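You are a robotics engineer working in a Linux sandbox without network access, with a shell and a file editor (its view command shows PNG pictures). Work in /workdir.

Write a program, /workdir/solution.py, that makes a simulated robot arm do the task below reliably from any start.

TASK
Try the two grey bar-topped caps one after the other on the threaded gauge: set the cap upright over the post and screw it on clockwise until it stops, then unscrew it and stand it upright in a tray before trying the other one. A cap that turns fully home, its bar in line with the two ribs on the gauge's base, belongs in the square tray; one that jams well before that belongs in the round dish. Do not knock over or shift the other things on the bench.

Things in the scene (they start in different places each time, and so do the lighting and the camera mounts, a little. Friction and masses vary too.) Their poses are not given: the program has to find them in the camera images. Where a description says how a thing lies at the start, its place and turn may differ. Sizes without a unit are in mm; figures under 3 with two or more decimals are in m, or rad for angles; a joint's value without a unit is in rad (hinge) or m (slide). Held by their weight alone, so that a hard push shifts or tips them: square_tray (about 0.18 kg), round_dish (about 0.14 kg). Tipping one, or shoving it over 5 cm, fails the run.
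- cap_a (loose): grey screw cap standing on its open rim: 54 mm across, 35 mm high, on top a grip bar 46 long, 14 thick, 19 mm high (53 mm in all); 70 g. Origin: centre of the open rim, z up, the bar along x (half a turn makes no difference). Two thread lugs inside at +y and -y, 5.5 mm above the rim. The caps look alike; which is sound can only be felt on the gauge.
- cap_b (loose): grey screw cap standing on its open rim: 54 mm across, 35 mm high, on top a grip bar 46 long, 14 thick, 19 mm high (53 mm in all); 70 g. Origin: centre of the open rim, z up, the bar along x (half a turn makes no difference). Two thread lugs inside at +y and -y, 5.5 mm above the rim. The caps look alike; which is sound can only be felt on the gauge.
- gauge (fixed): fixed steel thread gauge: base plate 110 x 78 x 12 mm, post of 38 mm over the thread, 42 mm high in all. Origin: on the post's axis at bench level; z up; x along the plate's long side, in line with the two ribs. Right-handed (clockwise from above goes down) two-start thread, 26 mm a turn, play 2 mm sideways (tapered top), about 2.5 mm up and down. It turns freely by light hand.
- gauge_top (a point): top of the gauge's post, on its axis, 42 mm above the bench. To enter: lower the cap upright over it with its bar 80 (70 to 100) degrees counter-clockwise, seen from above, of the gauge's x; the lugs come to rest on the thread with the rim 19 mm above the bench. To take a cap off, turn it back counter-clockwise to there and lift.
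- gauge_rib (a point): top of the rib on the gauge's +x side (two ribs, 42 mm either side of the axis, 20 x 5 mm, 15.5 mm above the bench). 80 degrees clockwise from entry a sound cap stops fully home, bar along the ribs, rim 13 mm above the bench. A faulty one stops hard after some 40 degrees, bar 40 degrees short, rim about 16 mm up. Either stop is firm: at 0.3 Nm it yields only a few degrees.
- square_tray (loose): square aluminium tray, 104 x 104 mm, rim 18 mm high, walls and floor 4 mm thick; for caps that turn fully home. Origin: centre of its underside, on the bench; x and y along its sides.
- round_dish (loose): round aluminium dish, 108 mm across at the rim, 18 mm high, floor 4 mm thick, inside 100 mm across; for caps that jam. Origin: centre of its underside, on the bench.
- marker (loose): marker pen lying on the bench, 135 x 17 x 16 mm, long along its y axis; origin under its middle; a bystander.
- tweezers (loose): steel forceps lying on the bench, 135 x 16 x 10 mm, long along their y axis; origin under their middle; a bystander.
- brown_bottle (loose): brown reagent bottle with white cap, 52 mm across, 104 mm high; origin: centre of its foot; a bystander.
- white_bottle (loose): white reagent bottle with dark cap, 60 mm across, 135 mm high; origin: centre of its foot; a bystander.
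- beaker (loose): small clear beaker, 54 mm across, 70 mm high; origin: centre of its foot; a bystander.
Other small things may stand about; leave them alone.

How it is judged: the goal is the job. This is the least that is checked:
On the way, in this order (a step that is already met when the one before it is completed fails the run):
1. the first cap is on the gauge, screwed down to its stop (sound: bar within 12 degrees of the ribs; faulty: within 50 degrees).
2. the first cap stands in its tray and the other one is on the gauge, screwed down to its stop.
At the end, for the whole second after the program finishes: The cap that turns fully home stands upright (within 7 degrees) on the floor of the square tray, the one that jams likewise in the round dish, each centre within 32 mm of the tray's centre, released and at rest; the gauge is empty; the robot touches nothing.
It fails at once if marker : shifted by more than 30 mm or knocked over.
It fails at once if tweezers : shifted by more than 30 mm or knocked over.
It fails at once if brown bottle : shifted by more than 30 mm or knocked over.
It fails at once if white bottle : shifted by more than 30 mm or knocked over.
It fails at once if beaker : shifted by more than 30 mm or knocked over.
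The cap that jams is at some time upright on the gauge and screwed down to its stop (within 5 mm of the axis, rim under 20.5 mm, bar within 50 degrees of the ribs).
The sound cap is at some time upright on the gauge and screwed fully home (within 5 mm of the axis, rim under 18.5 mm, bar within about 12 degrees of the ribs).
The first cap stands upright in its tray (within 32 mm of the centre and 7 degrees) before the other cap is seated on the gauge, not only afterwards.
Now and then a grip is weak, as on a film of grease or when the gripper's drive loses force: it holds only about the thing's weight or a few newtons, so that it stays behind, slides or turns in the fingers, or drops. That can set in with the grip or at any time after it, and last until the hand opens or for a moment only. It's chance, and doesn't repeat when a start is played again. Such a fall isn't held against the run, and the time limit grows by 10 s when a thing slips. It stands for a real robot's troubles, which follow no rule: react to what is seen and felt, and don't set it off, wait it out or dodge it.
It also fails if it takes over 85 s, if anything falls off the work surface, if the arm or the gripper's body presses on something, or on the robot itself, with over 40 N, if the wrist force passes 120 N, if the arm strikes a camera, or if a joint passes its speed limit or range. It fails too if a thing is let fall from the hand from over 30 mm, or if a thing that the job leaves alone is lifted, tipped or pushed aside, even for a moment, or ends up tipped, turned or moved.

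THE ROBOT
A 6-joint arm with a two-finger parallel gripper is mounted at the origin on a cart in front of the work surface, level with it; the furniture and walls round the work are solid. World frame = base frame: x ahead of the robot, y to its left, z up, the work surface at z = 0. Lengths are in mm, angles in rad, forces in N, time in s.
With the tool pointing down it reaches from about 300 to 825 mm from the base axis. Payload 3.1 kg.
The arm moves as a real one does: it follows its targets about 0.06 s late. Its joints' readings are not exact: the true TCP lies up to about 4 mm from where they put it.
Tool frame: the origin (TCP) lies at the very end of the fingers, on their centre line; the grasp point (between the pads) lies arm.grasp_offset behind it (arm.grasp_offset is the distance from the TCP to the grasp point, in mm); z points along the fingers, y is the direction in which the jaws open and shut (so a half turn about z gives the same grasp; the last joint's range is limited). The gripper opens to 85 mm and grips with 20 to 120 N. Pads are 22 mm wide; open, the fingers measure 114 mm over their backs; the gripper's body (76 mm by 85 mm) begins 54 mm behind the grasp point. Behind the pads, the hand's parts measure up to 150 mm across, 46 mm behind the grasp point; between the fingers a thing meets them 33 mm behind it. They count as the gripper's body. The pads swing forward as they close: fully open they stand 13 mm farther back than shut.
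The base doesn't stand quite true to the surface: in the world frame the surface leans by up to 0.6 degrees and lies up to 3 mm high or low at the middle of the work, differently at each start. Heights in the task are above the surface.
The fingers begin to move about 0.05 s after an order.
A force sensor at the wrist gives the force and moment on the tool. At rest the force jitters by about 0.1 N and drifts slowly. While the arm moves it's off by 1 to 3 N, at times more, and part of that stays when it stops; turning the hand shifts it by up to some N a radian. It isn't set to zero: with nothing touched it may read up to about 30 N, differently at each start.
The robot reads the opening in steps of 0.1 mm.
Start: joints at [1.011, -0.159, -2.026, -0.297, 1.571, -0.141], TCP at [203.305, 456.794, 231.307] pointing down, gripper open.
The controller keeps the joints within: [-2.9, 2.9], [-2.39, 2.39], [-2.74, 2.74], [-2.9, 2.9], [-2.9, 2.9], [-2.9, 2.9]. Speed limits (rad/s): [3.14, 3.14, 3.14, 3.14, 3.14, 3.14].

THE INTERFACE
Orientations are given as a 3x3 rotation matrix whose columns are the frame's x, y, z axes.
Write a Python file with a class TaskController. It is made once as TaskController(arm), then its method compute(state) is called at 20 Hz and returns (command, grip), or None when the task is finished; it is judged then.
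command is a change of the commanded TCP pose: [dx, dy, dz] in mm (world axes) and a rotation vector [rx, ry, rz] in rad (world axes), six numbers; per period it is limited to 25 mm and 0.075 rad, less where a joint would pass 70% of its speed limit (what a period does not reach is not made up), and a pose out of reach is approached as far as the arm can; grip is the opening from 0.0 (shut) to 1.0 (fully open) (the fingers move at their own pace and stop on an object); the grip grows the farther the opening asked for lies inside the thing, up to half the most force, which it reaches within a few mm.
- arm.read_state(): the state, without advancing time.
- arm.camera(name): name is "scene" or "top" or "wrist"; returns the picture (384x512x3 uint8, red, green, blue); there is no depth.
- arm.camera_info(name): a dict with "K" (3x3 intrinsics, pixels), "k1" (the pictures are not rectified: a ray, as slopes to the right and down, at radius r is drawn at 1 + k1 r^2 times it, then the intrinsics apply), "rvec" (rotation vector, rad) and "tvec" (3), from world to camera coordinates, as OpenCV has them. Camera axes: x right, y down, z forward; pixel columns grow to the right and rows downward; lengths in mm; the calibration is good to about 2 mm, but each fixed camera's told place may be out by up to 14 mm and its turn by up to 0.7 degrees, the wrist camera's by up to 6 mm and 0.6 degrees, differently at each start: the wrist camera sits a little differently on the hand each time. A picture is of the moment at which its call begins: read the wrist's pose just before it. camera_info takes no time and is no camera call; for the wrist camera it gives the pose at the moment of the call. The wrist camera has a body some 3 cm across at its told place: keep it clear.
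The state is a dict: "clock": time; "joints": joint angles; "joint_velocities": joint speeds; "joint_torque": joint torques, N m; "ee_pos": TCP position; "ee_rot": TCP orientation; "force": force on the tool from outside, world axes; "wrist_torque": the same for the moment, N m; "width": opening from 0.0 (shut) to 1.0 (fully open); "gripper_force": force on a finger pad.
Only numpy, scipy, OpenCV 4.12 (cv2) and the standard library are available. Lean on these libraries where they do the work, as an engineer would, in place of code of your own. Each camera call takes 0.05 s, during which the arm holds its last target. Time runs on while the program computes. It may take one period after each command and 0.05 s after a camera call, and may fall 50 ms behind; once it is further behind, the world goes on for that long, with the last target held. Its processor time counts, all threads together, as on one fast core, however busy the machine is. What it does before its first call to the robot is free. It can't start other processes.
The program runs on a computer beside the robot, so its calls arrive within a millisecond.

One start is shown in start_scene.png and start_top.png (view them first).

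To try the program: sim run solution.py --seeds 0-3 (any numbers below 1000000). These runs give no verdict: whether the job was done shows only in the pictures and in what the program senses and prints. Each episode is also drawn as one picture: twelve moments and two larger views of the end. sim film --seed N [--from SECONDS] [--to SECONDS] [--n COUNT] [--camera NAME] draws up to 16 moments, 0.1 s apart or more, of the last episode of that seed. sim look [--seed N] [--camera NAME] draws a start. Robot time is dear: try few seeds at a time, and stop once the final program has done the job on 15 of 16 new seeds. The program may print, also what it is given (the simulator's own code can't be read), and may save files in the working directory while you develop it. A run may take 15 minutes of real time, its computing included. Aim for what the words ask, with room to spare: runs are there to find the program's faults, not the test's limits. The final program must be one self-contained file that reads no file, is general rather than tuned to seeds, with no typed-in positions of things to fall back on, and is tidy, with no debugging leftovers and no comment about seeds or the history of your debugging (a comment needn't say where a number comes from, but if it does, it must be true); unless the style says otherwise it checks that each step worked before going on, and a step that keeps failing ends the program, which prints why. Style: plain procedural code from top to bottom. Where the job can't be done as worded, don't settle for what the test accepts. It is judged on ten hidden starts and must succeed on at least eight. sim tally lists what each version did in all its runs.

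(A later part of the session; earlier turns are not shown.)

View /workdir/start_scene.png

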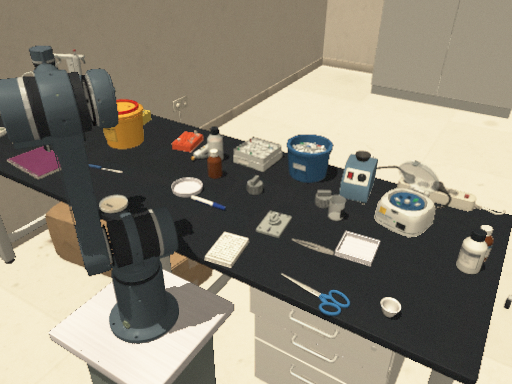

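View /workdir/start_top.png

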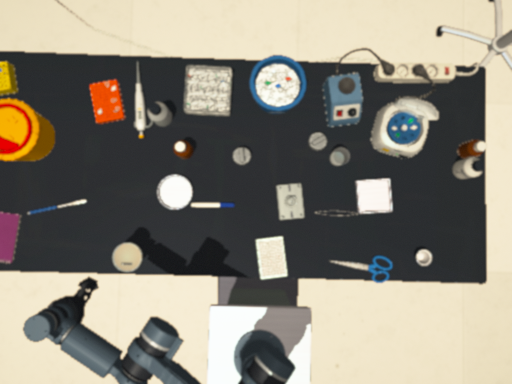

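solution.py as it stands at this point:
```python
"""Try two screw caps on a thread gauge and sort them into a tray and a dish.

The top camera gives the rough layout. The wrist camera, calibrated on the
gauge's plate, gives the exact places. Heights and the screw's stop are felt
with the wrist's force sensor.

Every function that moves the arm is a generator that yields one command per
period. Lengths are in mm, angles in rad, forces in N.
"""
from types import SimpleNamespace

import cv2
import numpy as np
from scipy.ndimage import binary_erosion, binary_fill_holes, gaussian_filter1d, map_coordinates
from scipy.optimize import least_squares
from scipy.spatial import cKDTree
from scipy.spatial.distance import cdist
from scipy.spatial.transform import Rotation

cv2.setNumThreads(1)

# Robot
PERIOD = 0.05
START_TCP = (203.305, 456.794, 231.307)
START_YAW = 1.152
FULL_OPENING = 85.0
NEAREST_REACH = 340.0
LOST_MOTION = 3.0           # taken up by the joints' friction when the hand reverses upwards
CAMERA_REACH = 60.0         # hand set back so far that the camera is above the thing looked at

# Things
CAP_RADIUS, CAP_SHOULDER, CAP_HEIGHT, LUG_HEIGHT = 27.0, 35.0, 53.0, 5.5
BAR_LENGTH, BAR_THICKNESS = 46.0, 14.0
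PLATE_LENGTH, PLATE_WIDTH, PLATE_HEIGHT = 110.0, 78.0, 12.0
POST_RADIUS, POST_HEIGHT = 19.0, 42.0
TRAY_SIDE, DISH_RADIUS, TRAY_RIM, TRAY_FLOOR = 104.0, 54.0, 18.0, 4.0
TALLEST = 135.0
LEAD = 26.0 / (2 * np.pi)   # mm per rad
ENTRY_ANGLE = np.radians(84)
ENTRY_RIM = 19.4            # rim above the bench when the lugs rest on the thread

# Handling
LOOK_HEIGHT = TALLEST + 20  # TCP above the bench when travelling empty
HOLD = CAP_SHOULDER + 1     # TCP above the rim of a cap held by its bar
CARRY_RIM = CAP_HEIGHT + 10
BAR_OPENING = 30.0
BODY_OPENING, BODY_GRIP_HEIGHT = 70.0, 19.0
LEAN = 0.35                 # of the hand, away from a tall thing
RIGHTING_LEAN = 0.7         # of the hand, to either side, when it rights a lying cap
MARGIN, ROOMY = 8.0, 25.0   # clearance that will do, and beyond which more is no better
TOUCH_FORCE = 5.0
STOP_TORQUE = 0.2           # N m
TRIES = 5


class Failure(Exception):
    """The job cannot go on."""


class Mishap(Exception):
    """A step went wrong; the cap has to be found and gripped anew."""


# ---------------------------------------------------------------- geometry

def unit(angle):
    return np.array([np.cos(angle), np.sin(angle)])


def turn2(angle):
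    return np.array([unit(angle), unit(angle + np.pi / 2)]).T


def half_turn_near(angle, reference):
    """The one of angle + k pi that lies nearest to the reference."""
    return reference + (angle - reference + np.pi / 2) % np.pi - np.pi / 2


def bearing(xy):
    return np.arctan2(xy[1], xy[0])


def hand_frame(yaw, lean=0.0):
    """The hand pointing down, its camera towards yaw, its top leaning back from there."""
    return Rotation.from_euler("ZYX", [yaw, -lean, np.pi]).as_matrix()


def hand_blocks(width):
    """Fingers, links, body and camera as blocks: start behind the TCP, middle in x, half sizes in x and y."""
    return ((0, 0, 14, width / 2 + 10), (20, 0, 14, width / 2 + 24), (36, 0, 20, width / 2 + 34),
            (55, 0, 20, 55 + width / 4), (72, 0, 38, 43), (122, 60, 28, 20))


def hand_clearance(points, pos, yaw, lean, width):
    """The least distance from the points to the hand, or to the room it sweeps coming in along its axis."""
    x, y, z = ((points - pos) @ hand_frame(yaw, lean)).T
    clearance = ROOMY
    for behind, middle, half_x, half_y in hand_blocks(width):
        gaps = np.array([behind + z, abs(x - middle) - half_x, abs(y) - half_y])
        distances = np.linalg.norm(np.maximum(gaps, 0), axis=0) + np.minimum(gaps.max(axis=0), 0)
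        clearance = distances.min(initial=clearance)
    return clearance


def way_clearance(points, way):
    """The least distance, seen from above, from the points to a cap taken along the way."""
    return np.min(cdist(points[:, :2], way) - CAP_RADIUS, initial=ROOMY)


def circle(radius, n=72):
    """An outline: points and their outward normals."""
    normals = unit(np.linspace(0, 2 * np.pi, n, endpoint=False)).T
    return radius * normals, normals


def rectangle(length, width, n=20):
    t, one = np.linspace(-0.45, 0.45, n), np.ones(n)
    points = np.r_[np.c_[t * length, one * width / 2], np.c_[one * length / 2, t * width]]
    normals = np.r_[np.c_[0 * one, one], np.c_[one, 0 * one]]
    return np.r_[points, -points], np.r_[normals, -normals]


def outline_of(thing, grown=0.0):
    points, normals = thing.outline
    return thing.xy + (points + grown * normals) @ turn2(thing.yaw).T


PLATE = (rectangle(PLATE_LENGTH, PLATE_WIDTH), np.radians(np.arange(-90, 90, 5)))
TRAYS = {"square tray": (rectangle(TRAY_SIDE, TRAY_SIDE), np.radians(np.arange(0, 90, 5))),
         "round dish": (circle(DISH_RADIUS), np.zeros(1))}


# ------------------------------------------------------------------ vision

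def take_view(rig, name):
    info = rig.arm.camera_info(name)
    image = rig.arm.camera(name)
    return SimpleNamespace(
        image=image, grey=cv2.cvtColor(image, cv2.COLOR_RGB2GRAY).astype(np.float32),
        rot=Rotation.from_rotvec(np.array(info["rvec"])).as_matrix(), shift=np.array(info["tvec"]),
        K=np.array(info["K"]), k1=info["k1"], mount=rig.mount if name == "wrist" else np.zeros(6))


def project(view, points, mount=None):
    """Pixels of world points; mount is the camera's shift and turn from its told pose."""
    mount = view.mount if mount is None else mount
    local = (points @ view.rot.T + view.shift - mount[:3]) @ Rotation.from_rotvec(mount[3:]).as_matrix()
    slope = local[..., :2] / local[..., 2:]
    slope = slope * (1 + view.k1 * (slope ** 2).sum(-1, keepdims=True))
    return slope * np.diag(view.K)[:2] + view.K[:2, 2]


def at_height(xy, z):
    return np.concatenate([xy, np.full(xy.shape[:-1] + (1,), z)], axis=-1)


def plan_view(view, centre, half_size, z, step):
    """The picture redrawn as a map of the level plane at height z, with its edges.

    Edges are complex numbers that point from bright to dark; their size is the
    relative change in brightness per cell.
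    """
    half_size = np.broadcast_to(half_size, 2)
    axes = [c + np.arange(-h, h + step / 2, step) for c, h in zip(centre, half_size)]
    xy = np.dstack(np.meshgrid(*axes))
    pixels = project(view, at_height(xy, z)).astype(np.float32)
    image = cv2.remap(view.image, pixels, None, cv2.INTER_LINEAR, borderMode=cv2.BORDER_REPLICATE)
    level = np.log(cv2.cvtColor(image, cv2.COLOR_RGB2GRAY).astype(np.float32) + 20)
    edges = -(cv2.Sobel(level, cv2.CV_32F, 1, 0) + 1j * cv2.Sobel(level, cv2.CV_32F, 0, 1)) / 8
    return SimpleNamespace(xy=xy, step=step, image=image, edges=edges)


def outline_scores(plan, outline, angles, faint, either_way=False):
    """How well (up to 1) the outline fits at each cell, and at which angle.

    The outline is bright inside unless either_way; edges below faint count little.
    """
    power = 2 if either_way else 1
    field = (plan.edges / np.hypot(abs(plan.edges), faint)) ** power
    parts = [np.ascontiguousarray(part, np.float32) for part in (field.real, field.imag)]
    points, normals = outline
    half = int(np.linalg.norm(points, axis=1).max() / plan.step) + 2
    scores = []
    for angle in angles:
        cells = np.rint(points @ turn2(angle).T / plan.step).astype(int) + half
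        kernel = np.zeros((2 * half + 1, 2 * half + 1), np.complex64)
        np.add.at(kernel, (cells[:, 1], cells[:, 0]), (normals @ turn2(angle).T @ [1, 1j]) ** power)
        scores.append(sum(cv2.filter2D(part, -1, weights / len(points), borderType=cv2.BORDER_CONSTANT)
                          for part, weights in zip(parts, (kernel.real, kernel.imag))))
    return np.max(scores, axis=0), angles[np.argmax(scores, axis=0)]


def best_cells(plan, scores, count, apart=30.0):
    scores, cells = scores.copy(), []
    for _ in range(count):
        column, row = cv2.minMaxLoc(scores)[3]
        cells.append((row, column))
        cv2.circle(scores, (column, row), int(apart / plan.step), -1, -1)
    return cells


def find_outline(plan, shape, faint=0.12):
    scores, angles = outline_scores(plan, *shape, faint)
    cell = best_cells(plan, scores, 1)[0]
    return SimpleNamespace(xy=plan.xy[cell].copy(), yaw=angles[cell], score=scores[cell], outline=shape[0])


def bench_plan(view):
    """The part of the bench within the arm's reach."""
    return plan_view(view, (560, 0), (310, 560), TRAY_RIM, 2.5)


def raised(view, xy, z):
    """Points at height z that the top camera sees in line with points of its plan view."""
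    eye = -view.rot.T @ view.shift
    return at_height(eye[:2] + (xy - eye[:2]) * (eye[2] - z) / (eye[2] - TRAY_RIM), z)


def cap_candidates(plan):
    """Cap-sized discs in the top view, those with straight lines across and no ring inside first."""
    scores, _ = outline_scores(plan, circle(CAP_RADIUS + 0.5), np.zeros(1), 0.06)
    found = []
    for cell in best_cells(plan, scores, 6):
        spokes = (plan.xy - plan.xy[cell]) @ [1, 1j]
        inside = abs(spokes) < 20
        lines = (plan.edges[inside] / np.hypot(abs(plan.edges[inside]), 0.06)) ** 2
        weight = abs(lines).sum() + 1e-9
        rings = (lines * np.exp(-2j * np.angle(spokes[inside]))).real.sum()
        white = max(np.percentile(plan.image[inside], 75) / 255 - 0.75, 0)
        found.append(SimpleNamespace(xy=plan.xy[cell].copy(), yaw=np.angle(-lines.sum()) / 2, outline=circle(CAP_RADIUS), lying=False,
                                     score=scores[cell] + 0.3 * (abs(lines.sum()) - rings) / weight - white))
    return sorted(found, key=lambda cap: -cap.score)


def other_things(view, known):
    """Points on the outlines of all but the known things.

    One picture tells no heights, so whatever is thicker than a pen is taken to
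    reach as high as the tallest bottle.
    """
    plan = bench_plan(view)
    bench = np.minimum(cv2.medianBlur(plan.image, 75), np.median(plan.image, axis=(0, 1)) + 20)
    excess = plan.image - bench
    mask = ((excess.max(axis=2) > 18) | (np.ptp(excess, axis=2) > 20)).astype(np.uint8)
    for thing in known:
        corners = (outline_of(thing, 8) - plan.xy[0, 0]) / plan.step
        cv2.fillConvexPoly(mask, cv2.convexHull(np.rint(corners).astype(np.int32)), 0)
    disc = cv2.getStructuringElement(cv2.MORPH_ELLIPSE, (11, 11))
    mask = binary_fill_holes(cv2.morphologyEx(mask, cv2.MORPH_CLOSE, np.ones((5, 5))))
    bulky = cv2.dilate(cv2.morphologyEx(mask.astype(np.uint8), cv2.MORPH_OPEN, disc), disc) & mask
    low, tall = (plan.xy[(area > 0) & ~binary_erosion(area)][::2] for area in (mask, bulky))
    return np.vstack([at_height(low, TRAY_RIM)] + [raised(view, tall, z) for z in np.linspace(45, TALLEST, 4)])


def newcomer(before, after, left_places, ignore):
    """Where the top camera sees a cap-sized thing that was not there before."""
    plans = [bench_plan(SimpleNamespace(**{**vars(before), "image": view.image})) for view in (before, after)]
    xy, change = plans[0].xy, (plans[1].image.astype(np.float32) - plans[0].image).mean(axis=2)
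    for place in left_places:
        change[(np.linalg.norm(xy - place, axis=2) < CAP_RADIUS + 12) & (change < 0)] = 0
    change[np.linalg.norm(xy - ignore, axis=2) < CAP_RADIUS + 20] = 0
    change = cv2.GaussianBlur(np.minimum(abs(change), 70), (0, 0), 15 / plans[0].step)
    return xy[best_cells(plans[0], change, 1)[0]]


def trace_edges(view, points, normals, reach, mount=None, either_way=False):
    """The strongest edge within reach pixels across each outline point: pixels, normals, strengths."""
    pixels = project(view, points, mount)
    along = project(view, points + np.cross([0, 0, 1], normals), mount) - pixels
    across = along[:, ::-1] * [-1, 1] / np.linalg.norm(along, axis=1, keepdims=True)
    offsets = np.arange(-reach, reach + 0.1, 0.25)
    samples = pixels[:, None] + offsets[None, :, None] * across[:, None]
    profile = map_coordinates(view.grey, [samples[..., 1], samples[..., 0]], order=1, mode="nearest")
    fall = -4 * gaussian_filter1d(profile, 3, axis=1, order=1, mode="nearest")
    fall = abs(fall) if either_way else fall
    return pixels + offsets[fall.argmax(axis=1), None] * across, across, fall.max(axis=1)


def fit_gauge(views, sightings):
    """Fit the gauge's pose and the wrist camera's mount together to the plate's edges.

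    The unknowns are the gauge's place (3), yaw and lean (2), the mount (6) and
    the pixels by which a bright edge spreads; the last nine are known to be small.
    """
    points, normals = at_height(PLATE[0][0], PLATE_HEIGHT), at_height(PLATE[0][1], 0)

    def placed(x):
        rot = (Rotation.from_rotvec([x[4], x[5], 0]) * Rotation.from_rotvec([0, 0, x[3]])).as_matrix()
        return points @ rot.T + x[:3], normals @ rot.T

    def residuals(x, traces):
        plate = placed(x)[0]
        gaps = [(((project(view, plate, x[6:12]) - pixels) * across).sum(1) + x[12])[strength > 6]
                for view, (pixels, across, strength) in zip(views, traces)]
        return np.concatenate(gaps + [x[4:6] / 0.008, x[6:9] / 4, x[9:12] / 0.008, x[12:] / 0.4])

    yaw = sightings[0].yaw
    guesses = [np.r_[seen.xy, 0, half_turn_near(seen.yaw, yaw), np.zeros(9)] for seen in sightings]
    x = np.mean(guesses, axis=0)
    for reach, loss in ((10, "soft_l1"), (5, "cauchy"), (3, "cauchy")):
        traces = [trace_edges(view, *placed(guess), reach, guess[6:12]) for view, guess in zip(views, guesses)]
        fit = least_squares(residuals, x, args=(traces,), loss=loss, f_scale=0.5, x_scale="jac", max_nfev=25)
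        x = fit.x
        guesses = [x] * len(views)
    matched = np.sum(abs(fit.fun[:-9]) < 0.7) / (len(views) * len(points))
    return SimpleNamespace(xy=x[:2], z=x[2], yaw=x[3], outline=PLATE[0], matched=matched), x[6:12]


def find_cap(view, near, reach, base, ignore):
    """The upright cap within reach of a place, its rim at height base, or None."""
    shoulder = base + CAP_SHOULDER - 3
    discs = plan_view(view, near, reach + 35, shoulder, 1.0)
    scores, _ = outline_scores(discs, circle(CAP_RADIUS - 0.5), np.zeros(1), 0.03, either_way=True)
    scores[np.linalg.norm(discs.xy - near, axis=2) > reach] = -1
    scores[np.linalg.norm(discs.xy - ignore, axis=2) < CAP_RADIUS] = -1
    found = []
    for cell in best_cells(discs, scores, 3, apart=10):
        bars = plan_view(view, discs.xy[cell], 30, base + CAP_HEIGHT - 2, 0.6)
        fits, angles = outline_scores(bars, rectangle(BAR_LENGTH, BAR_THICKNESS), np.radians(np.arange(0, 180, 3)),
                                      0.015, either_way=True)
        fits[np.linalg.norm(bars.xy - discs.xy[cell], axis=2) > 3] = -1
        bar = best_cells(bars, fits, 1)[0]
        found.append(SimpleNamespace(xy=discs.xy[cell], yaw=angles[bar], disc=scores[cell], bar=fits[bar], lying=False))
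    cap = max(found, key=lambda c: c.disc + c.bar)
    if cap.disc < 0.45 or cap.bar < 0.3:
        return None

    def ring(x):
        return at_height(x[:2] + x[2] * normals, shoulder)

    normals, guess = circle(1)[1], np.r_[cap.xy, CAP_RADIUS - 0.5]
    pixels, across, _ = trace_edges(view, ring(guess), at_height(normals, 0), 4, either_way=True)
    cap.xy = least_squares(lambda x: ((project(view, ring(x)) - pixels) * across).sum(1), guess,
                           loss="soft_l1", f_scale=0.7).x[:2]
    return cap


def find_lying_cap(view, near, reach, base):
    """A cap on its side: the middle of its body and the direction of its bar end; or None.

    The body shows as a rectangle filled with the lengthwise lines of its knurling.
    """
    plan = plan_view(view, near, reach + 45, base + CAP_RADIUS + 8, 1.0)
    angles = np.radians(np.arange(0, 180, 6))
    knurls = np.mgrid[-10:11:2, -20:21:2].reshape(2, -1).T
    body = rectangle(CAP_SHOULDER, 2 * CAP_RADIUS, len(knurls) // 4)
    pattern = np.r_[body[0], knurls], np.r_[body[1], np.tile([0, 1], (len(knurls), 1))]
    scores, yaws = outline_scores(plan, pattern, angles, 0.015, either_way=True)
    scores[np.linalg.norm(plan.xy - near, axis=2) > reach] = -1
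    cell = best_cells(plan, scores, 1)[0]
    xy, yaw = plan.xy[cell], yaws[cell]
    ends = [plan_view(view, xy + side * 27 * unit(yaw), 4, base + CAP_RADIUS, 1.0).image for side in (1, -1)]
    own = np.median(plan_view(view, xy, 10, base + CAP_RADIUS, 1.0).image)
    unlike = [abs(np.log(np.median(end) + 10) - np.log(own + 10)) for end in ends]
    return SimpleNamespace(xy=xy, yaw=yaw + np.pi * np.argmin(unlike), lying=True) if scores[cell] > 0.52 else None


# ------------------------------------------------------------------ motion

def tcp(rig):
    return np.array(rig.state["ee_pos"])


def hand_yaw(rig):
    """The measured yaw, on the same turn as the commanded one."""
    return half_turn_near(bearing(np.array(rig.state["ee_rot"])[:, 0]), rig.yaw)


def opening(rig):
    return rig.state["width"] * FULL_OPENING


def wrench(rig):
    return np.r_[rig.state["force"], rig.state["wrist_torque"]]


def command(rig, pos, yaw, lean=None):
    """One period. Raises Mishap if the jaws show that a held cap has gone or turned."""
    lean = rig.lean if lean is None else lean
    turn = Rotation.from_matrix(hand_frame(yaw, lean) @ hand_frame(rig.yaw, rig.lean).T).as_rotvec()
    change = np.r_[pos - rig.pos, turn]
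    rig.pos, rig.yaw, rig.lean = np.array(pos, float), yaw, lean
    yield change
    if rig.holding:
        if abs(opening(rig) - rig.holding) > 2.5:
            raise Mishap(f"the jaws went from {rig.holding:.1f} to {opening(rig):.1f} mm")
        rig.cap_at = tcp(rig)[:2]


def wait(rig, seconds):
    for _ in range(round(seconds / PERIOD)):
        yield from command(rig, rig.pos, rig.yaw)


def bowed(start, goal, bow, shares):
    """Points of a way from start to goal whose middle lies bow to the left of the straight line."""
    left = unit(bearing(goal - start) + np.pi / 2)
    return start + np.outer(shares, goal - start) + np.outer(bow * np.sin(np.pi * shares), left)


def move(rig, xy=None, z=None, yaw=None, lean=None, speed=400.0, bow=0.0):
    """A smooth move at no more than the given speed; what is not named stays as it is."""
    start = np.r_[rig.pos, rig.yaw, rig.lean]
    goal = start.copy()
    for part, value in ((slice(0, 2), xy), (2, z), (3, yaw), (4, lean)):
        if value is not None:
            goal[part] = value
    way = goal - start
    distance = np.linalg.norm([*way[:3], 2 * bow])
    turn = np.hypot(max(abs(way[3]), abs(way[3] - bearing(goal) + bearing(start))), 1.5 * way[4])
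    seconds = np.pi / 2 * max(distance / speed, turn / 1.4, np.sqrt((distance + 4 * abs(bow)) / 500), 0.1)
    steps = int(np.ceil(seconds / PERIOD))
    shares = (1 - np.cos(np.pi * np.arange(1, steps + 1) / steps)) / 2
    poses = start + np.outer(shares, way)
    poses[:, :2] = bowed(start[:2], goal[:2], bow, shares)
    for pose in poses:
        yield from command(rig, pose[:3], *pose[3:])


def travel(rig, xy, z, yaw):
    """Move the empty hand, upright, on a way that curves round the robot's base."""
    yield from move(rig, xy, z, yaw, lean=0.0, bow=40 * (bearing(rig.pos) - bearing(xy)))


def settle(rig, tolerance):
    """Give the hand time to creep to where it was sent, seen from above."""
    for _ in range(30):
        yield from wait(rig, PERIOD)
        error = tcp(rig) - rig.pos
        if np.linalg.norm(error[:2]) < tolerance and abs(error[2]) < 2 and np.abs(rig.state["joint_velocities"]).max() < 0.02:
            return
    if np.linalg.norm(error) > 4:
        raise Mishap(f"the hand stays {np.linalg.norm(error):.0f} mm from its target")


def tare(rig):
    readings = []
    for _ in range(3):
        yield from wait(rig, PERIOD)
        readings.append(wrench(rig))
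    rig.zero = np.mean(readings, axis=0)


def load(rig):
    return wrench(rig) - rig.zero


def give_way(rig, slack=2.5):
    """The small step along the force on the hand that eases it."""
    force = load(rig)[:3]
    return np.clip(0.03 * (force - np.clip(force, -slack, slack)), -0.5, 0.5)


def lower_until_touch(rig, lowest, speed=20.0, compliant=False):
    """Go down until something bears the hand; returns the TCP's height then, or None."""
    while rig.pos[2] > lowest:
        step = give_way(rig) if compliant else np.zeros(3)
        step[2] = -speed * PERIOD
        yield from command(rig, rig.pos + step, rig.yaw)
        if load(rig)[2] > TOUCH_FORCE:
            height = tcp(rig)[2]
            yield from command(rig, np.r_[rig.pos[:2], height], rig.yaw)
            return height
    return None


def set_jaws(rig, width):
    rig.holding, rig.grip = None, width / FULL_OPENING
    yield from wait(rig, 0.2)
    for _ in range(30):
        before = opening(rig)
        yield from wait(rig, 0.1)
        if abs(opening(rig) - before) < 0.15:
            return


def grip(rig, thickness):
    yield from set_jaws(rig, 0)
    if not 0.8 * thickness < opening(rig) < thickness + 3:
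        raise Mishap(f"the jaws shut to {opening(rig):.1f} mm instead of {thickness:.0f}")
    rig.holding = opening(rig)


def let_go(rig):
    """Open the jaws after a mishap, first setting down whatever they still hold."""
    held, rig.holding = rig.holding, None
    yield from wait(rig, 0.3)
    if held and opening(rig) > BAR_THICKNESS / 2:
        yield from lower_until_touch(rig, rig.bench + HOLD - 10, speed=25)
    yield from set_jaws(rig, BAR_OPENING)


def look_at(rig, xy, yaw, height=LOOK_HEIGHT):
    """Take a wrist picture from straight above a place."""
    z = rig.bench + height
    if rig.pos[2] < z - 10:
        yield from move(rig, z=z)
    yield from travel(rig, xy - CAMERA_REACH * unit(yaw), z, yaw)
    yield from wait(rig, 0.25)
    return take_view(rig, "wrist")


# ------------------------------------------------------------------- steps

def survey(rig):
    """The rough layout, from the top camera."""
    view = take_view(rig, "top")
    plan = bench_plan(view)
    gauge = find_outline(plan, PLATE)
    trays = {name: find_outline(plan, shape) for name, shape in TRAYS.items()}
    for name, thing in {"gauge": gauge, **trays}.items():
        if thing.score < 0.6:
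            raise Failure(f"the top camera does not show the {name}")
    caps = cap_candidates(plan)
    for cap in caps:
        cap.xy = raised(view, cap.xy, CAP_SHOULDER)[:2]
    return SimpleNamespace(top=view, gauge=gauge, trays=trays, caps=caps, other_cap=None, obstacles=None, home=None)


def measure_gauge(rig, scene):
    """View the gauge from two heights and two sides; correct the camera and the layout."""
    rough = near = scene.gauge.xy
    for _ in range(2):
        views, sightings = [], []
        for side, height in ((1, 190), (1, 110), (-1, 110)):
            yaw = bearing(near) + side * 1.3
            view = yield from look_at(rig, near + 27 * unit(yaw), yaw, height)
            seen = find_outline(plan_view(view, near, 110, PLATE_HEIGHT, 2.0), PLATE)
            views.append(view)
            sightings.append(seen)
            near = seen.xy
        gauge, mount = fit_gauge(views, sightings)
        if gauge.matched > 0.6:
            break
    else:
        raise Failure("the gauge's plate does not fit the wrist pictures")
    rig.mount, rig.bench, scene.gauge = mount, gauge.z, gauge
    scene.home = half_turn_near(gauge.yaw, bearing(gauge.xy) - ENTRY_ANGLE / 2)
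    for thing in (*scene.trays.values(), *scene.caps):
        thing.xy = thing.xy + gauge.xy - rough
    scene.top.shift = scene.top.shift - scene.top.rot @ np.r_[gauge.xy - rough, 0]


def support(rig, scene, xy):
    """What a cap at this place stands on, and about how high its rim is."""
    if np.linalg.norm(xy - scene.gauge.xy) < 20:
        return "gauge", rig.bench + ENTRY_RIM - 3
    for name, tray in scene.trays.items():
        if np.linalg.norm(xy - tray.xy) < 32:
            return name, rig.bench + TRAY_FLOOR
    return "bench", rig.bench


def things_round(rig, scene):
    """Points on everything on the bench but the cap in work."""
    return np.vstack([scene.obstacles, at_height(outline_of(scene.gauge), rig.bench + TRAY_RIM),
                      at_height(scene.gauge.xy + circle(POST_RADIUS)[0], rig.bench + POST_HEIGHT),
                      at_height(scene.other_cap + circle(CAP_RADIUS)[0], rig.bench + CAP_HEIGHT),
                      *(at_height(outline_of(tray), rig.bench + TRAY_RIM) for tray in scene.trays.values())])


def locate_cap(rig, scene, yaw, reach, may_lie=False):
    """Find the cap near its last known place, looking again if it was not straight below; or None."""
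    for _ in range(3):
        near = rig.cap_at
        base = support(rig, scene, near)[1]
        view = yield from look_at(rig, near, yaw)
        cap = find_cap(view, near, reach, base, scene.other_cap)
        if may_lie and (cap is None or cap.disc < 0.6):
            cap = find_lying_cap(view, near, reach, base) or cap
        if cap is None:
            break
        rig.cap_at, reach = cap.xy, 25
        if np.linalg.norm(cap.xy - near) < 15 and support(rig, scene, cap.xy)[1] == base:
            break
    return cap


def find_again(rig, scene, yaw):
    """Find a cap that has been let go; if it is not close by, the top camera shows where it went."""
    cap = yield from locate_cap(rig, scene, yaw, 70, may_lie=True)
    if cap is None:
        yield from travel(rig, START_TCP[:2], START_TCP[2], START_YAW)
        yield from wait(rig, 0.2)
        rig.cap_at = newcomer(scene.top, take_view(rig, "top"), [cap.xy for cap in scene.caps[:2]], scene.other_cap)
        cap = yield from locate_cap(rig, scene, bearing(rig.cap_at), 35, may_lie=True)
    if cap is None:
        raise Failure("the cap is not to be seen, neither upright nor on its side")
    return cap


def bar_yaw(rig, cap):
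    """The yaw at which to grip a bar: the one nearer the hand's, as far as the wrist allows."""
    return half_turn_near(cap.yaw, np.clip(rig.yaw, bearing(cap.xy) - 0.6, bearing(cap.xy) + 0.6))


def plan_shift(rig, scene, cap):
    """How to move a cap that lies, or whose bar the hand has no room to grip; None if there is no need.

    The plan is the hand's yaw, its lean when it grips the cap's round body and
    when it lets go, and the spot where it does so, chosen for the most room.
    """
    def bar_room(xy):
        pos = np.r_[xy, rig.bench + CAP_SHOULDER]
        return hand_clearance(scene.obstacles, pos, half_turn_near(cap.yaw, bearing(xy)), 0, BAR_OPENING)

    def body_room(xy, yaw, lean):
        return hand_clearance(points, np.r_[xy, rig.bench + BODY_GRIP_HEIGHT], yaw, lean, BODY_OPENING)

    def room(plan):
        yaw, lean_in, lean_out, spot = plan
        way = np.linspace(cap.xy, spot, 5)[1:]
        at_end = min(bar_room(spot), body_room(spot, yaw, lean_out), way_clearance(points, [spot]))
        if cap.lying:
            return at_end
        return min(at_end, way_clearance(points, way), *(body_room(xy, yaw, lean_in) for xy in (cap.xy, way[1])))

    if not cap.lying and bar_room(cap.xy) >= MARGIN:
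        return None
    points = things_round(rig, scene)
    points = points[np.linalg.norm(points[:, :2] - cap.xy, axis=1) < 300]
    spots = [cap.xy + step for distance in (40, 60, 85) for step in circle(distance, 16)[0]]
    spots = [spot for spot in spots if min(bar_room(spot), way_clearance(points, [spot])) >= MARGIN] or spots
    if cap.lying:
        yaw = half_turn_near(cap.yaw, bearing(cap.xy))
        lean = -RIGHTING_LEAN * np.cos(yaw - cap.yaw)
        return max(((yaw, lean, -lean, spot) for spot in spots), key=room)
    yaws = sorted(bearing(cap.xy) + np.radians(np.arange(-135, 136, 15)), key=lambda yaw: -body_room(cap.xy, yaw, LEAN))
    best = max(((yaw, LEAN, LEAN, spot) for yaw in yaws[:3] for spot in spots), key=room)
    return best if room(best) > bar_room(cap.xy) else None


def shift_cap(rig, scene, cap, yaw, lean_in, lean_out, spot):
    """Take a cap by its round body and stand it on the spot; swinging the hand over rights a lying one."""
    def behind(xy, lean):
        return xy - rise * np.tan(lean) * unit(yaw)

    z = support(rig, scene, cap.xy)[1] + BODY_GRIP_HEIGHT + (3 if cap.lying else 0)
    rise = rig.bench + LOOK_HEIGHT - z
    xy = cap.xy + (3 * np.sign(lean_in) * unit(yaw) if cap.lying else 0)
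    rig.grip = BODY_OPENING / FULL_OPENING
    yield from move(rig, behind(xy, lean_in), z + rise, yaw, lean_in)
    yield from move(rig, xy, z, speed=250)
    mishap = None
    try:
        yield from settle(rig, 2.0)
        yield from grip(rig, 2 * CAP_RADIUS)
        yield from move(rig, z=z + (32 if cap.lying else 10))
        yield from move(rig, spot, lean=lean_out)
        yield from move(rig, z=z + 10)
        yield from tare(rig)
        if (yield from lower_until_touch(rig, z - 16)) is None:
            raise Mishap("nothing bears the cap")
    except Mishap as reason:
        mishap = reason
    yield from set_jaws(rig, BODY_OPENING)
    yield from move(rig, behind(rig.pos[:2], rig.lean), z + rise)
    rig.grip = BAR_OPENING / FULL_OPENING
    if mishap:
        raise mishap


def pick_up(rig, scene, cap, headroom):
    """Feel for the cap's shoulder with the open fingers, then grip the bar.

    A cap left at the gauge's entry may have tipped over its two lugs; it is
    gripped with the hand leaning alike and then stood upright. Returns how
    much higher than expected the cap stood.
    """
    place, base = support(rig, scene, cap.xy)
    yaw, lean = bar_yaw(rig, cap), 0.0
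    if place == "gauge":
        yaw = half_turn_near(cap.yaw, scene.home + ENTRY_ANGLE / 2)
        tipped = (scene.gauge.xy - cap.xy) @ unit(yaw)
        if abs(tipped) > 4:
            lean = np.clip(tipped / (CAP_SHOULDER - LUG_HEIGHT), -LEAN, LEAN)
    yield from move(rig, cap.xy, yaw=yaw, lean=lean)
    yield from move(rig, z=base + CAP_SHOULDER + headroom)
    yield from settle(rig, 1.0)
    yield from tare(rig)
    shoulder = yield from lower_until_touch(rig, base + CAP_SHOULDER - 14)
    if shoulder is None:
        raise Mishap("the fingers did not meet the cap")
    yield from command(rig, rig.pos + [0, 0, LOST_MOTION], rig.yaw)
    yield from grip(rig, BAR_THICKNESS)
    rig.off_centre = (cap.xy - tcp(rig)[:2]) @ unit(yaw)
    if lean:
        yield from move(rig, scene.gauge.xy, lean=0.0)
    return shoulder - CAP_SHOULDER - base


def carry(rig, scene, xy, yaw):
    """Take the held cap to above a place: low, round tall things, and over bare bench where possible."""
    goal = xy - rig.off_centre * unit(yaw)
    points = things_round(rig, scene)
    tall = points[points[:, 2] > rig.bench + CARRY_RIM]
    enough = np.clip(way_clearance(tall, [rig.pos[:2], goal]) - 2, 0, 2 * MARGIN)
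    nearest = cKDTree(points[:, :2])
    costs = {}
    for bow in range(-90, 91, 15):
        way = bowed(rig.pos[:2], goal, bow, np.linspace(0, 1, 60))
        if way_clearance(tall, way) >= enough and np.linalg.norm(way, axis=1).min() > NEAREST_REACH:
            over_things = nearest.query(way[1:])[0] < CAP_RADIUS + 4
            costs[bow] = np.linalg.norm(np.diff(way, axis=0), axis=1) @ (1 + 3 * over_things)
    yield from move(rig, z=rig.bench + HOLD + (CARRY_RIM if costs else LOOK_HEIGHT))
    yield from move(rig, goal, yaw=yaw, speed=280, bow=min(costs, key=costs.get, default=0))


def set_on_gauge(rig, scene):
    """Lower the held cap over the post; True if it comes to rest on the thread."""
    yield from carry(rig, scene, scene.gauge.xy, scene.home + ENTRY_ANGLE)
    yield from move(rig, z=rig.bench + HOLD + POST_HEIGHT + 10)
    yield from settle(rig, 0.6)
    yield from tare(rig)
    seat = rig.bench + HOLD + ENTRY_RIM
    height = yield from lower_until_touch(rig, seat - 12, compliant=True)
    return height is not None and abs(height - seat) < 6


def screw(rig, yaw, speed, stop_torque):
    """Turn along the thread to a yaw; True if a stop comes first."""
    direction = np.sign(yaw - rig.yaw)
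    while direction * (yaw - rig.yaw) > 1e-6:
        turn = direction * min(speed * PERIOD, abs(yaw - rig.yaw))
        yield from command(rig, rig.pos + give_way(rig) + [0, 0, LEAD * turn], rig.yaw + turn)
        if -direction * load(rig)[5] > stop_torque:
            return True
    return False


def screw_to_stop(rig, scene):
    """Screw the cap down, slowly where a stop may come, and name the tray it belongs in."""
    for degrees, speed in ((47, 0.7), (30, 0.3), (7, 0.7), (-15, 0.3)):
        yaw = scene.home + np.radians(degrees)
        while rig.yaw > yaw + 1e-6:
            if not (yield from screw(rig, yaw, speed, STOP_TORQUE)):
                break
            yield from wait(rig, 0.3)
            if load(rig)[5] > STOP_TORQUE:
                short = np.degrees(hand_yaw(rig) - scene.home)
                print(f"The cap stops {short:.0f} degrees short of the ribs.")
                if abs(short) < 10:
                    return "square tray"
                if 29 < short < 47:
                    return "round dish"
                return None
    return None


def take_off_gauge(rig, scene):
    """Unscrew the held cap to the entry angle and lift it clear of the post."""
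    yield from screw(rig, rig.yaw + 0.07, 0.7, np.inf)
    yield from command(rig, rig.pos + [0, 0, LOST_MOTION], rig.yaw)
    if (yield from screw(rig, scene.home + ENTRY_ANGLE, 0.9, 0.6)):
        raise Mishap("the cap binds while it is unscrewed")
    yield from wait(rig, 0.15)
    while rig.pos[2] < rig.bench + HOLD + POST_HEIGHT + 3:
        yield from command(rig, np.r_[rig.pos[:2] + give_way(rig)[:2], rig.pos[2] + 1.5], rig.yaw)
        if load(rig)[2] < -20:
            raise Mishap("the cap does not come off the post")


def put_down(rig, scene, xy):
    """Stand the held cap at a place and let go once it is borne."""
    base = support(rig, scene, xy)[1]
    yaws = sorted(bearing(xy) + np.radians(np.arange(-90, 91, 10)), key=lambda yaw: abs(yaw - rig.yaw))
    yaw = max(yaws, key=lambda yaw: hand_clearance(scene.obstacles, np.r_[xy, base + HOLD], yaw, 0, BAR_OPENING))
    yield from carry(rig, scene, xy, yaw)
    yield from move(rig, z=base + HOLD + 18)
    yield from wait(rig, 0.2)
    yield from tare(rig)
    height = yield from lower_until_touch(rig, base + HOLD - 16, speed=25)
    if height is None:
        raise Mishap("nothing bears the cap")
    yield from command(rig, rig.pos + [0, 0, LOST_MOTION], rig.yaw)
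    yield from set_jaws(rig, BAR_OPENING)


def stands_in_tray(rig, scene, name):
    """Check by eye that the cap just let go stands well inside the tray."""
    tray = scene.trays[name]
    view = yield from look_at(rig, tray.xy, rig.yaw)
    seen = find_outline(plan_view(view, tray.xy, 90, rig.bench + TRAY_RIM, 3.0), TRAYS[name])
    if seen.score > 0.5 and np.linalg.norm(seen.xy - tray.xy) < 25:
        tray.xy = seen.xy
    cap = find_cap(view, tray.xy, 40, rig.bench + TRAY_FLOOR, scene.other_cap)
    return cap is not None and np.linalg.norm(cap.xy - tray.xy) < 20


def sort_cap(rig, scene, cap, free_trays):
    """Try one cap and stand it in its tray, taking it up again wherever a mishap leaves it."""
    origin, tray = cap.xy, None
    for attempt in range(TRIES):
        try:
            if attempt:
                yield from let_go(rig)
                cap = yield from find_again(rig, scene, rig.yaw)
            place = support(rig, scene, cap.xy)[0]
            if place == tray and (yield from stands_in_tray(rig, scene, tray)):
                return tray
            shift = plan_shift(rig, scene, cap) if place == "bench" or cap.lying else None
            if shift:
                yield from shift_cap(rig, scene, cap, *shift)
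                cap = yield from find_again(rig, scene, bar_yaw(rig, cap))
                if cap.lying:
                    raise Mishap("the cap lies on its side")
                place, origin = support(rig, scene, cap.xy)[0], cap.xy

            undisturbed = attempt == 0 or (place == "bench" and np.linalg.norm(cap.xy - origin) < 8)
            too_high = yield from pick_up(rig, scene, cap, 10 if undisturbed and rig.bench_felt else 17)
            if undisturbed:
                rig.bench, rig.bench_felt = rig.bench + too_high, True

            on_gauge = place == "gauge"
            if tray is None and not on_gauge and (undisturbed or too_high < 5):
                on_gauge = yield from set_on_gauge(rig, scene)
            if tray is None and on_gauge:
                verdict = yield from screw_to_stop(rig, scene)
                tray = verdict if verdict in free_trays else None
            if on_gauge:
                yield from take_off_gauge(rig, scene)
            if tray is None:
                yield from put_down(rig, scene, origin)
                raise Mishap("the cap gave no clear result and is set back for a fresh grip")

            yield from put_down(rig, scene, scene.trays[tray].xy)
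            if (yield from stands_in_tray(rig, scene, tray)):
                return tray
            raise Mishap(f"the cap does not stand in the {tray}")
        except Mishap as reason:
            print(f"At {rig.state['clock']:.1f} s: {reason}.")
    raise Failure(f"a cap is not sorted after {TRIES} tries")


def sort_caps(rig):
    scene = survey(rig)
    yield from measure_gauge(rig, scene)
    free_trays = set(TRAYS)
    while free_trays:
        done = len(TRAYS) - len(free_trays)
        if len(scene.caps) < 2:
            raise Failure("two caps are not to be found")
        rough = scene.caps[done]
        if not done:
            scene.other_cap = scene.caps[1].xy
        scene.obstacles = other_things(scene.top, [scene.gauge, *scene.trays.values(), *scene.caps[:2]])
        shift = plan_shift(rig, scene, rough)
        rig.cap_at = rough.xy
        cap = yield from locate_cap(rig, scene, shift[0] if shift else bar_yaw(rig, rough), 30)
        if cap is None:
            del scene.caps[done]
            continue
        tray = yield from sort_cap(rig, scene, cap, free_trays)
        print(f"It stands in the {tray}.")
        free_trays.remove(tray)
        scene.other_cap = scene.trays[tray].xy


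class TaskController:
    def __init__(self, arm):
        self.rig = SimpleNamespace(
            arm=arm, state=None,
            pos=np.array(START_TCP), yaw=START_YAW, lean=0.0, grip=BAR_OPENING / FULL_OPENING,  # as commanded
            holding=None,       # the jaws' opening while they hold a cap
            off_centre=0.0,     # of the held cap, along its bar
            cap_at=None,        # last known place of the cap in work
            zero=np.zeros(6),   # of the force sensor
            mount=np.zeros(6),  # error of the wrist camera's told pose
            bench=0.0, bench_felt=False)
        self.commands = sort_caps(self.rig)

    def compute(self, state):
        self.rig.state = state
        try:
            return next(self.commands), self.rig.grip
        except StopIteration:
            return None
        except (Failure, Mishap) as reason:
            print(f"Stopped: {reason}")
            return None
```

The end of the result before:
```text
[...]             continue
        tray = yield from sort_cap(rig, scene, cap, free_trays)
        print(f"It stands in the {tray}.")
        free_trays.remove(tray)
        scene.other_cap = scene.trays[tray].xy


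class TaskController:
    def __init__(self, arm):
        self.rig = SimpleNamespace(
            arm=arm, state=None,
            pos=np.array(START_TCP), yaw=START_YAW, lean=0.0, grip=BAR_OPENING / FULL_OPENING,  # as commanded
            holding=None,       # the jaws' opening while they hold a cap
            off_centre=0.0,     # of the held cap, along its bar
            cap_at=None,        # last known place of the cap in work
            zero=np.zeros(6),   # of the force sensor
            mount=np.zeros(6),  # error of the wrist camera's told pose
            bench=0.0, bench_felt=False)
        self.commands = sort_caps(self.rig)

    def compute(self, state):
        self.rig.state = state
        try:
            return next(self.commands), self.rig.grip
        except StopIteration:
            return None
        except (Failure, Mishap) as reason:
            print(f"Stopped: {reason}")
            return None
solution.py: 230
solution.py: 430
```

```bash
cd /workdir; python3 - <<'E'
s=open('solution.py').read()
def rep(a,b):
    global s
    assert a in s,a
    s=s.replace(a,b)
rep('''        found.append(SimpleNamespace(xy=plan.xy[cell].copy(), yaw=np.angle(-lines.sum()) / 2, outline=circle(CAP_RADIUS), lying=False,
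                                     score=scores[cell] + 0.3 * (abs(lines.sum()) - rings) / weight - white))''','''        score = scores[cell] + 0.3 * (abs(lines.sum()) - rings) / weight - white
        found.append(SimpleNamespace(xy=plan.xy[cell].copy(), yaw=np.angle(-lines.sum()) / 2, score=score,
                                     outline=circle(CAP_RADIUS), lying=False))''')
rep('''those with straight lines across and no ring inside first.''','''first those that are grey, crossed by lines and not ringed inside.''')
rep('''        if np.linalg.norm(error[:2]) < tolerance and abs(error[2]) < 2 and np.abs(rig.state["joint_velocities"]).max() < 0.02:''','''        still = np.abs(rig.state["joint_velocities"]).max() < 0.02
        if still and np.linalg.norm(error[:2]) < tolerance and abs(error[2]) < 2:''')
rep("if place == tray and (yield","if place == tray and not cap.lying and (yield")
rep("def sort_caps(rig):\n",'def sort_caps(rig):\n    """The whole job. A candidate that the wrist camera shows to be no cap is passed over."""\n')
rep("def turn2(angle):\n",'def turn2(angle):\n    """The 2 x 2 rotation matrix."""\n')
rep("def load(rig):\n",'def load(rig):\n    """Force and moment on the hand since the last tare."""\n')
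open('solution.py','w').write(s)
E
sed -n 330,560p solution.py; sim run solution.py --seeds 1000-1007
```

```text
    def ring(x):
        return at_height(x[:2] + x[2] * normals, shoulder)

    normals, guess = circle(1)[1], np.r_[cap.xy, CAP_RADIUS - 0.5]
    pixels, across, _ = trace_edges(view, ring(guess), at_height(normals, 0), 4, either_way=True)
    cap.xy = least_squares(lambda x: ((project(view, ring(x)) - pixels) * across).sum(1), guess,
                           loss="soft_l1", f_scale=0.7).x[:2]
    return cap


def find_lying_cap(view, near, reach, base):
    """A cap on its side: the middle of its body and the direction of its bar end; or None.

    The body shows as a rectangle filled with the lengthwise lines of its knurling.
    """
    plan = plan_view(view, near, reach + 45, base + CAP_RADIUS + 8, 1.0)
    angles = np.radians(np.arange(0, 180, 6))
    knurls = np.mgrid[-10:11:2, -20:21:2].reshape(2, -1).T
    body = rectangle(CAP_SHOULDER, 2 * CAP_RADIUS, len(knurls) // 4)
    pattern = np.r_[body[0], knurls], np.r_[body[1], np.tile([0, 1], (len(knurls), 1))]
    scores, yaws = outline_scores(plan, pattern, angles, 0.015, either_way=True)
    scores[np.linalg.norm(plan.xy - near, axis=2) > reach] = -1
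    cell = best_cells(plan, scores, 1)[0]
    xy, yaw = plan.xy[cell], yaws[cell]
    ends = [plan_view(view, xy + side * 27 * unit(yaw), 4, base + CAP_RADIUS, 1.0).image for side in (1, -1)]
    own = np.median(plan_view(view, xy, 10, base + CAP_RADIUS, 1.0).image)
    unlike = [abs(np.log(np.median(end) + 10) - np.log(own + 10)) for end in ends]
    return SimpleNamespace(xy=xy, yaw=yaw + np.pi * np.argmin(unlike), lying=True) if scores[cell] > 0.52 else None


# ------------------------------------------------------------------ motion

def tcp(rig):
    return np.array(rig.state["ee_pos"])


def hand_yaw(rig):
    """The measured yaw, on the same turn as the commanded one."""
    return half_turn_near(bearing(np.array(rig.state["ee_rot"])[:, 0]), rig.yaw)


def opening(rig):
    return rig.state["width"] * FULL_OPENING


def wrench(rig):
    return np.r_[rig.state["force"], rig.state["wrist_torque"]]


def command(rig, pos, yaw, lean=None):
    """One period. Raises Mishap if the jaws show that a held cap has gone or turned."""
    lean = rig.lean if lean is None else lean
    turn = Rotation.from_matrix(hand_frame(yaw, lean) @ hand_frame(rig.yaw, rig.lean).T).as_rotvec()
    change = np.r_[pos - rig.pos, turn]
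    rig.pos, rig.yaw, rig.lean = np.array(pos, float), yaw, lean
    yield change
    if rig.holding:
        if abs(opening(rig) - rig.holding) > 2.5:
            raise Mishap(f"the jaws went from {rig.holding:.1f} to {opening(rig):.1f} mm")
        rig.cap_at = tcp(rig)[:2]


def wait(rig, seconds):
    for _ in range(round(seconds / PERIOD)):
        yield from command(rig, rig.pos, rig.yaw)


def bowed(start, goal, bow, shares):
    """Points of a way from start to goal whose middle lies bow to the left of the straight line."""
    left = unit(bearing(goal - start) + np.pi / 2)
    return start + np.outer(shares, goal - start) + np.outer(bow * np.sin(np.pi * shares), left)


def move(rig, xy=None, z=None, yaw=None, lean=None, speed=400.0, bow=0.0):
    """A smooth move at no more than the given speed; what is not named stays as it is."""
    start = np.r_[rig.pos, rig.yaw, rig.lean]
    goal = start.copy()
    for part, value in ((slice(0, 2), xy), (2, z), (3, yaw), (4, lean)):
        if value is not None:
            goal[part] = value
    way = goal - start
    distance = np.linalg.norm([*way[:3], 2 * bow])
    turn = np.hypot(max(abs(way[3]), abs(way[3] - bearing(goal) + bearing(start))), 1.5 * way[4])
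    seconds = np.pi / 2 * max(distance / speed, turn / 1.4, np.sqrt((distance + 4 * abs(bow)) / 500), 0.1)
    steps = int(np.ceil(seconds / PERIOD))
    shares = (1 - np.cos(np.pi * np.arange(1, steps + 1) / steps)) / 2
    poses = start + np.outer(shares, way)
    poses[:, :2] = bowed(start[:2], goal[:2], bow, shares)
    for pose in poses:
        yield from command(rig, pose[:3], *pose[3:])


def travel(rig, xy, z, yaw):
    """Move the empty hand, upright, on a way that curves round the robot's base."""
    yield from move(rig, xy, z, yaw, lean=0.0, bow=40 * (bearing(rig.pos) - bearing(xy)))


def settle(rig, tolerance):
    """Give the hand time to creep to where it was sent, seen from above."""
    for _ in range(30):
        yield from wait(rig, PERIOD)
        error = tcp(rig) - rig.pos
        still = np.abs(rig.state["joint_velocities"]).max() < 0.02
        if still and np.linalg.norm(error[:2]) < tolerance and abs(error[2]) < 2:
            return
    if np.linalg.norm(error) > 4:
        raise Mishap(f"the hand stays {np.linalg.norm(error):.0f} mm from its target")


def tare(rig):
    readings = []
    for _ in range(3):
        yield from wait(rig, PERIOD)
        readings.append(wrench(rig))
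    rig.zero = np.mean(readings, axis=0)


def load(rig):
    """Force and moment on the hand since the last tare."""
    return wrench(rig) - rig.zero


def give_way(rig, slack=2.5):
    """The small step along the force on the hand that eases it."""
    force = load(rig)[:3]
    return np.clip(0.03 * (force - np.clip(force, -slack, slack)), -0.5, 0.5)


def lower_until_touch(rig, lowest, speed=20.0, compliant=False):
    """Go down until something bears the hand; returns the TCP's height then, or None."""
    while rig.pos[2] > lowest:
        step = give_way(rig) if compliant else np.zeros(3)
        step[2] = -speed * PERIOD
        yield from command(rig, rig.pos + step, rig.yaw)
        if load(rig)[2] > TOUCH_FORCE:
            height = tcp(rig)[2]
            yield from command(rig, np.r_[rig.pos[:2], height], rig.yaw)
            return height
    return None


def set_jaws(rig, width):
    rig.holding, rig.grip = None, width / FULL_OPENING
    yield from wait(rig, 0.2)
    for _ in range(30):
        before = opening(rig)
        yield from wait(rig, 0.1)
        if abs(opening(rig) - before) < 0.15:
            return


def grip(rig, thickness):
    yield from set_jaws(rig, 0)
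    if not 0.8 * thickness < opening(rig) < thickness + 3:
        raise Mishap(f"the jaws shut to {opening(rig):.1f} mm instead of {thickness:.0f}")
    rig.holding = opening(rig)


def let_go(rig):
    """Open the jaws after a mishap, first setting down whatever they still hold."""
    held, rig.holding = rig.holding, None
    yield from wait(rig, 0.3)
    if held and opening(rig) > BAR_THICKNESS / 2:
        yield from lower_until_touch(rig, rig.bench + HOLD - 10, speed=25)
    yield from set_jaws(rig, BAR_OPENING)


def look_at(rig, xy, yaw, height=LOOK_HEIGHT):
    """Take a wrist picture from straight above a place."""
    z = rig.bench + height
    if rig.pos[2] < z - 10:
        yield from move(rig, z=z)
    yield from travel(rig, xy - CAMERA_REACH * unit(yaw), z, yaw)
    yield from wait(rig, 0.25)
    return take_view(rig, "wrist")


# ------------------------------------------------------------------- steps

def survey(rig):
    """The rough layout, from the top camera."""
    view = take_view(rig, "top")
    plan = bench_plan(view)
    gauge = find_outline(plan, PLATE)
    trays = {name: find_outline(plan, shape) for name, shape in TRAYS.items()}
    for name, thing in {"gauge": gauge, **trays}.items():
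        if thing.score < 0.6:
            raise Failure(f"the top camera does not show the {name}")
    caps = cap_candidates(plan)
    for cap in caps:
        cap.xy = raised(view, cap.xy, CAP_SHOULDER)[:2]
    return SimpleNamespace(top=view, gauge=gauge, trays=trays, caps=caps, other_cap=None, obstacles=None, home=None)


def measure_gauge(rig, scene):
    """View the gauge from two heights and two sides; correct the camera and the layout."""
    rough = near = scene.gauge.xy
    for _ in range(2):
        views, sightings = [], []
        for side, height in ((1, 190), (1, 110), (-1, 110)):
            yaw = bearing(near) + side * 1.3
            view = yield from look_at(rig, near + 27 * unit(yaw), yaw, height)
            seen = find_outline(plan_view(view, near, 110, PLATE_HEIGHT, 2.0), PLATE)
            views.append(view)
            sightings.append(seen)
            near = seen.xy
        gauge, mount = fit_gauge(views, sightings)
        if gauge.matched > 0.6:
            break
    else:
        raise Failure("the gauge's plate does not fit the wrist pictures")
    rig.mount, rig.bench, scene.gauge = mount, gauge.z, gauge
    scene.home = half_turn_near(gauge.yaw, bearing(gauge.xy) - ENTRY_ANGLE / 2)
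    for thing in (*scene.trays.values(), *scene.caps):
        thing.xy = thing.xy + gauge.xy - rough
    scene.top.shift = scene.top.shift - scene.top.rot @ np.r_[gauge.xy - rough, 0]


def support(rig, scene, xy):
    """What a cap at this place stands on, and about how high its rim is."""
    if np.linalg.norm(xy - scene.gauge.xy) < 20:
        return "gauge", rig.bench + ENTRY_RIM - 3
    for name, tray in scene.trays.items():
        if np.linalg.norm(xy - tray.xy) < 32:
            return name, rig.bench + TRAY_FLOOR
    return "bench", rig.bench


def things_round(rig, scene):
    """Points on everything on the bench but the cap in work."""
    return np.vstack([scene.obstacles, at_height(outline_of(scene.gauge), rig.bench + TRAY_RIM),
seed 1000: ran (53.92 s, 1.77 s of it while the program computed)
  peaks (forces smoothed over 0.04 s; joint_speed as a share of its limit): {'wrist_N': 11.5, 'joint_speed': 0.44}
  printed:
    The cap stops -3 degrees short of the ribs.
    It stands in the square tray.
    The cap stops 36 degrees short of the ribs.
    It stands in the round dish.
seed 1001: ran (71.25 s, 2.7 s of it while the program computed)
  peaks (forces smoothed over 0.04 s; joint_speed as a share of its limit): {'wrist_N': 11.17, 'joint_speed': 0.45}
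  printed:
    The cap stops 36 degrees short of the ribs.
    It stands in the round dish.
    The cap stops -3 degrees short of the ribs.
    It stands in the square tray.
seed 1002: ran (55.84 s, 1.79 s of it while the program computed)
  peaks (forces smoothed over 0.04 s; joint_speed as a share of its limit): {'wrist_N': 12.33, 'joint_speed': 0.45}
  printed:
    The cap stops 37 degrees short of the ribs.
    It stands in the round dish.
    The cap stops -3 degrees short of the ribs.
    It stands in the square tray.
seed 1003: ran (81.68 s, 2.63 s of it while the program computed)
  peaks (forces smoothed over 0.04 s; joint_speed as a share of its limit): {'wrist_N': 9.76, 'joint_speed': 0.47}
  printed:
    The cap stops 36 degrees short of the ribs.
    It stands in the round dish.
    The cap stops 12 degrees short of the ribs.
    At 58.6 s: the cap gave no clear result and is set back for a fresh grip.
    The cap stops -2 degrees short of the ribs.
    It stands in the square tray.
seed 1004: ran (50.8 s, 1.95 s of it while the program computed)
  peaks (forces smoothed over 0.04 s; joint_speed as a share of its limit): {'wrist_N': 11.62, 'joint_speed': 0.46}
  printed:
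    The cap stops 36 degrees short of the ribs.
    It stands in the round dish.
    The cap stops -3 degrees short of the ribs.
    It stands in the square tray.
seed 1005: stopped at 95.01 s: out of time (95.01 s, 2.88 s of it while the program computed)
  peaks (forces smoothed over 0.04 s; joint_speed as a share of its limit): {'wrist_N': 12.83, 'joint_speed': 0.46}
  printed:
    The cap stops 24 degrees short of the ribs.
    At 33.2 s: the cap gave no clear result and is set back for a fresh grip.
    The cap stops 24 degrees short of the ribs.
    At 51.3 s: the cap gave no clear result and is set back for a fresh grip.
    The cap stops 28 degrees short of the ribs.
    At 68.1 s: the cap gave no clear result and is set back for a fresh grip.
    The cap stops 26 degrees short of the ribs.
    At 85.5 s: the cap gave no clear result and is set back for a fresh grip.
seed 1006: ran (59.48 s, 1.77 s of it while the program computed)
  peaks (forces smoothed over 0.04 s; joint_speed as a share of its limit): {'wrist_N': 12.97, 'joint_speed': 0.44}
  printed:
    The cap stops -3 degrees short of the ribs.
    It stands in the square tray.
    The cap stops 37 degrees short of the ribs.
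    It stands in the round dish.
seed 1007: ran (59.08 s, 2.13 s of it while the program computed)
  peaks (forces smoothed over 0.04 s; joint_speed as a share of its limit): {'wrist_N': 9.93, 'joint_speed': 0.47}
  printed:
    The cap stops 37 degrees short of the ribs.
    It stands in the round dish.
    The cap stops -2 degrees short of the ribs.
    It stands in the square tray.
seed 1000 drawn, picture: /workdir/pics/film_40_1000.png
seed 1001 drawn, picture: /workdir/pics/film_40_1001.png
seed 1002 drawn, picture: /workdir/pics/film_40_1002.png
seed 1003 drawn, picture: /workdir/pics/film_40_1003.png
seed 1004 drawn, picture: /workdir/pics/film_40_1004.png
seed 1005 drawn, picture: /workdir/pics/film_40_1005.png
seed 1006 drawn, picture: /workdir/pics/film_40_1006.png
seed 1007 drawn, picture: /workdir/pics/film_40_1007.png
8 run
```

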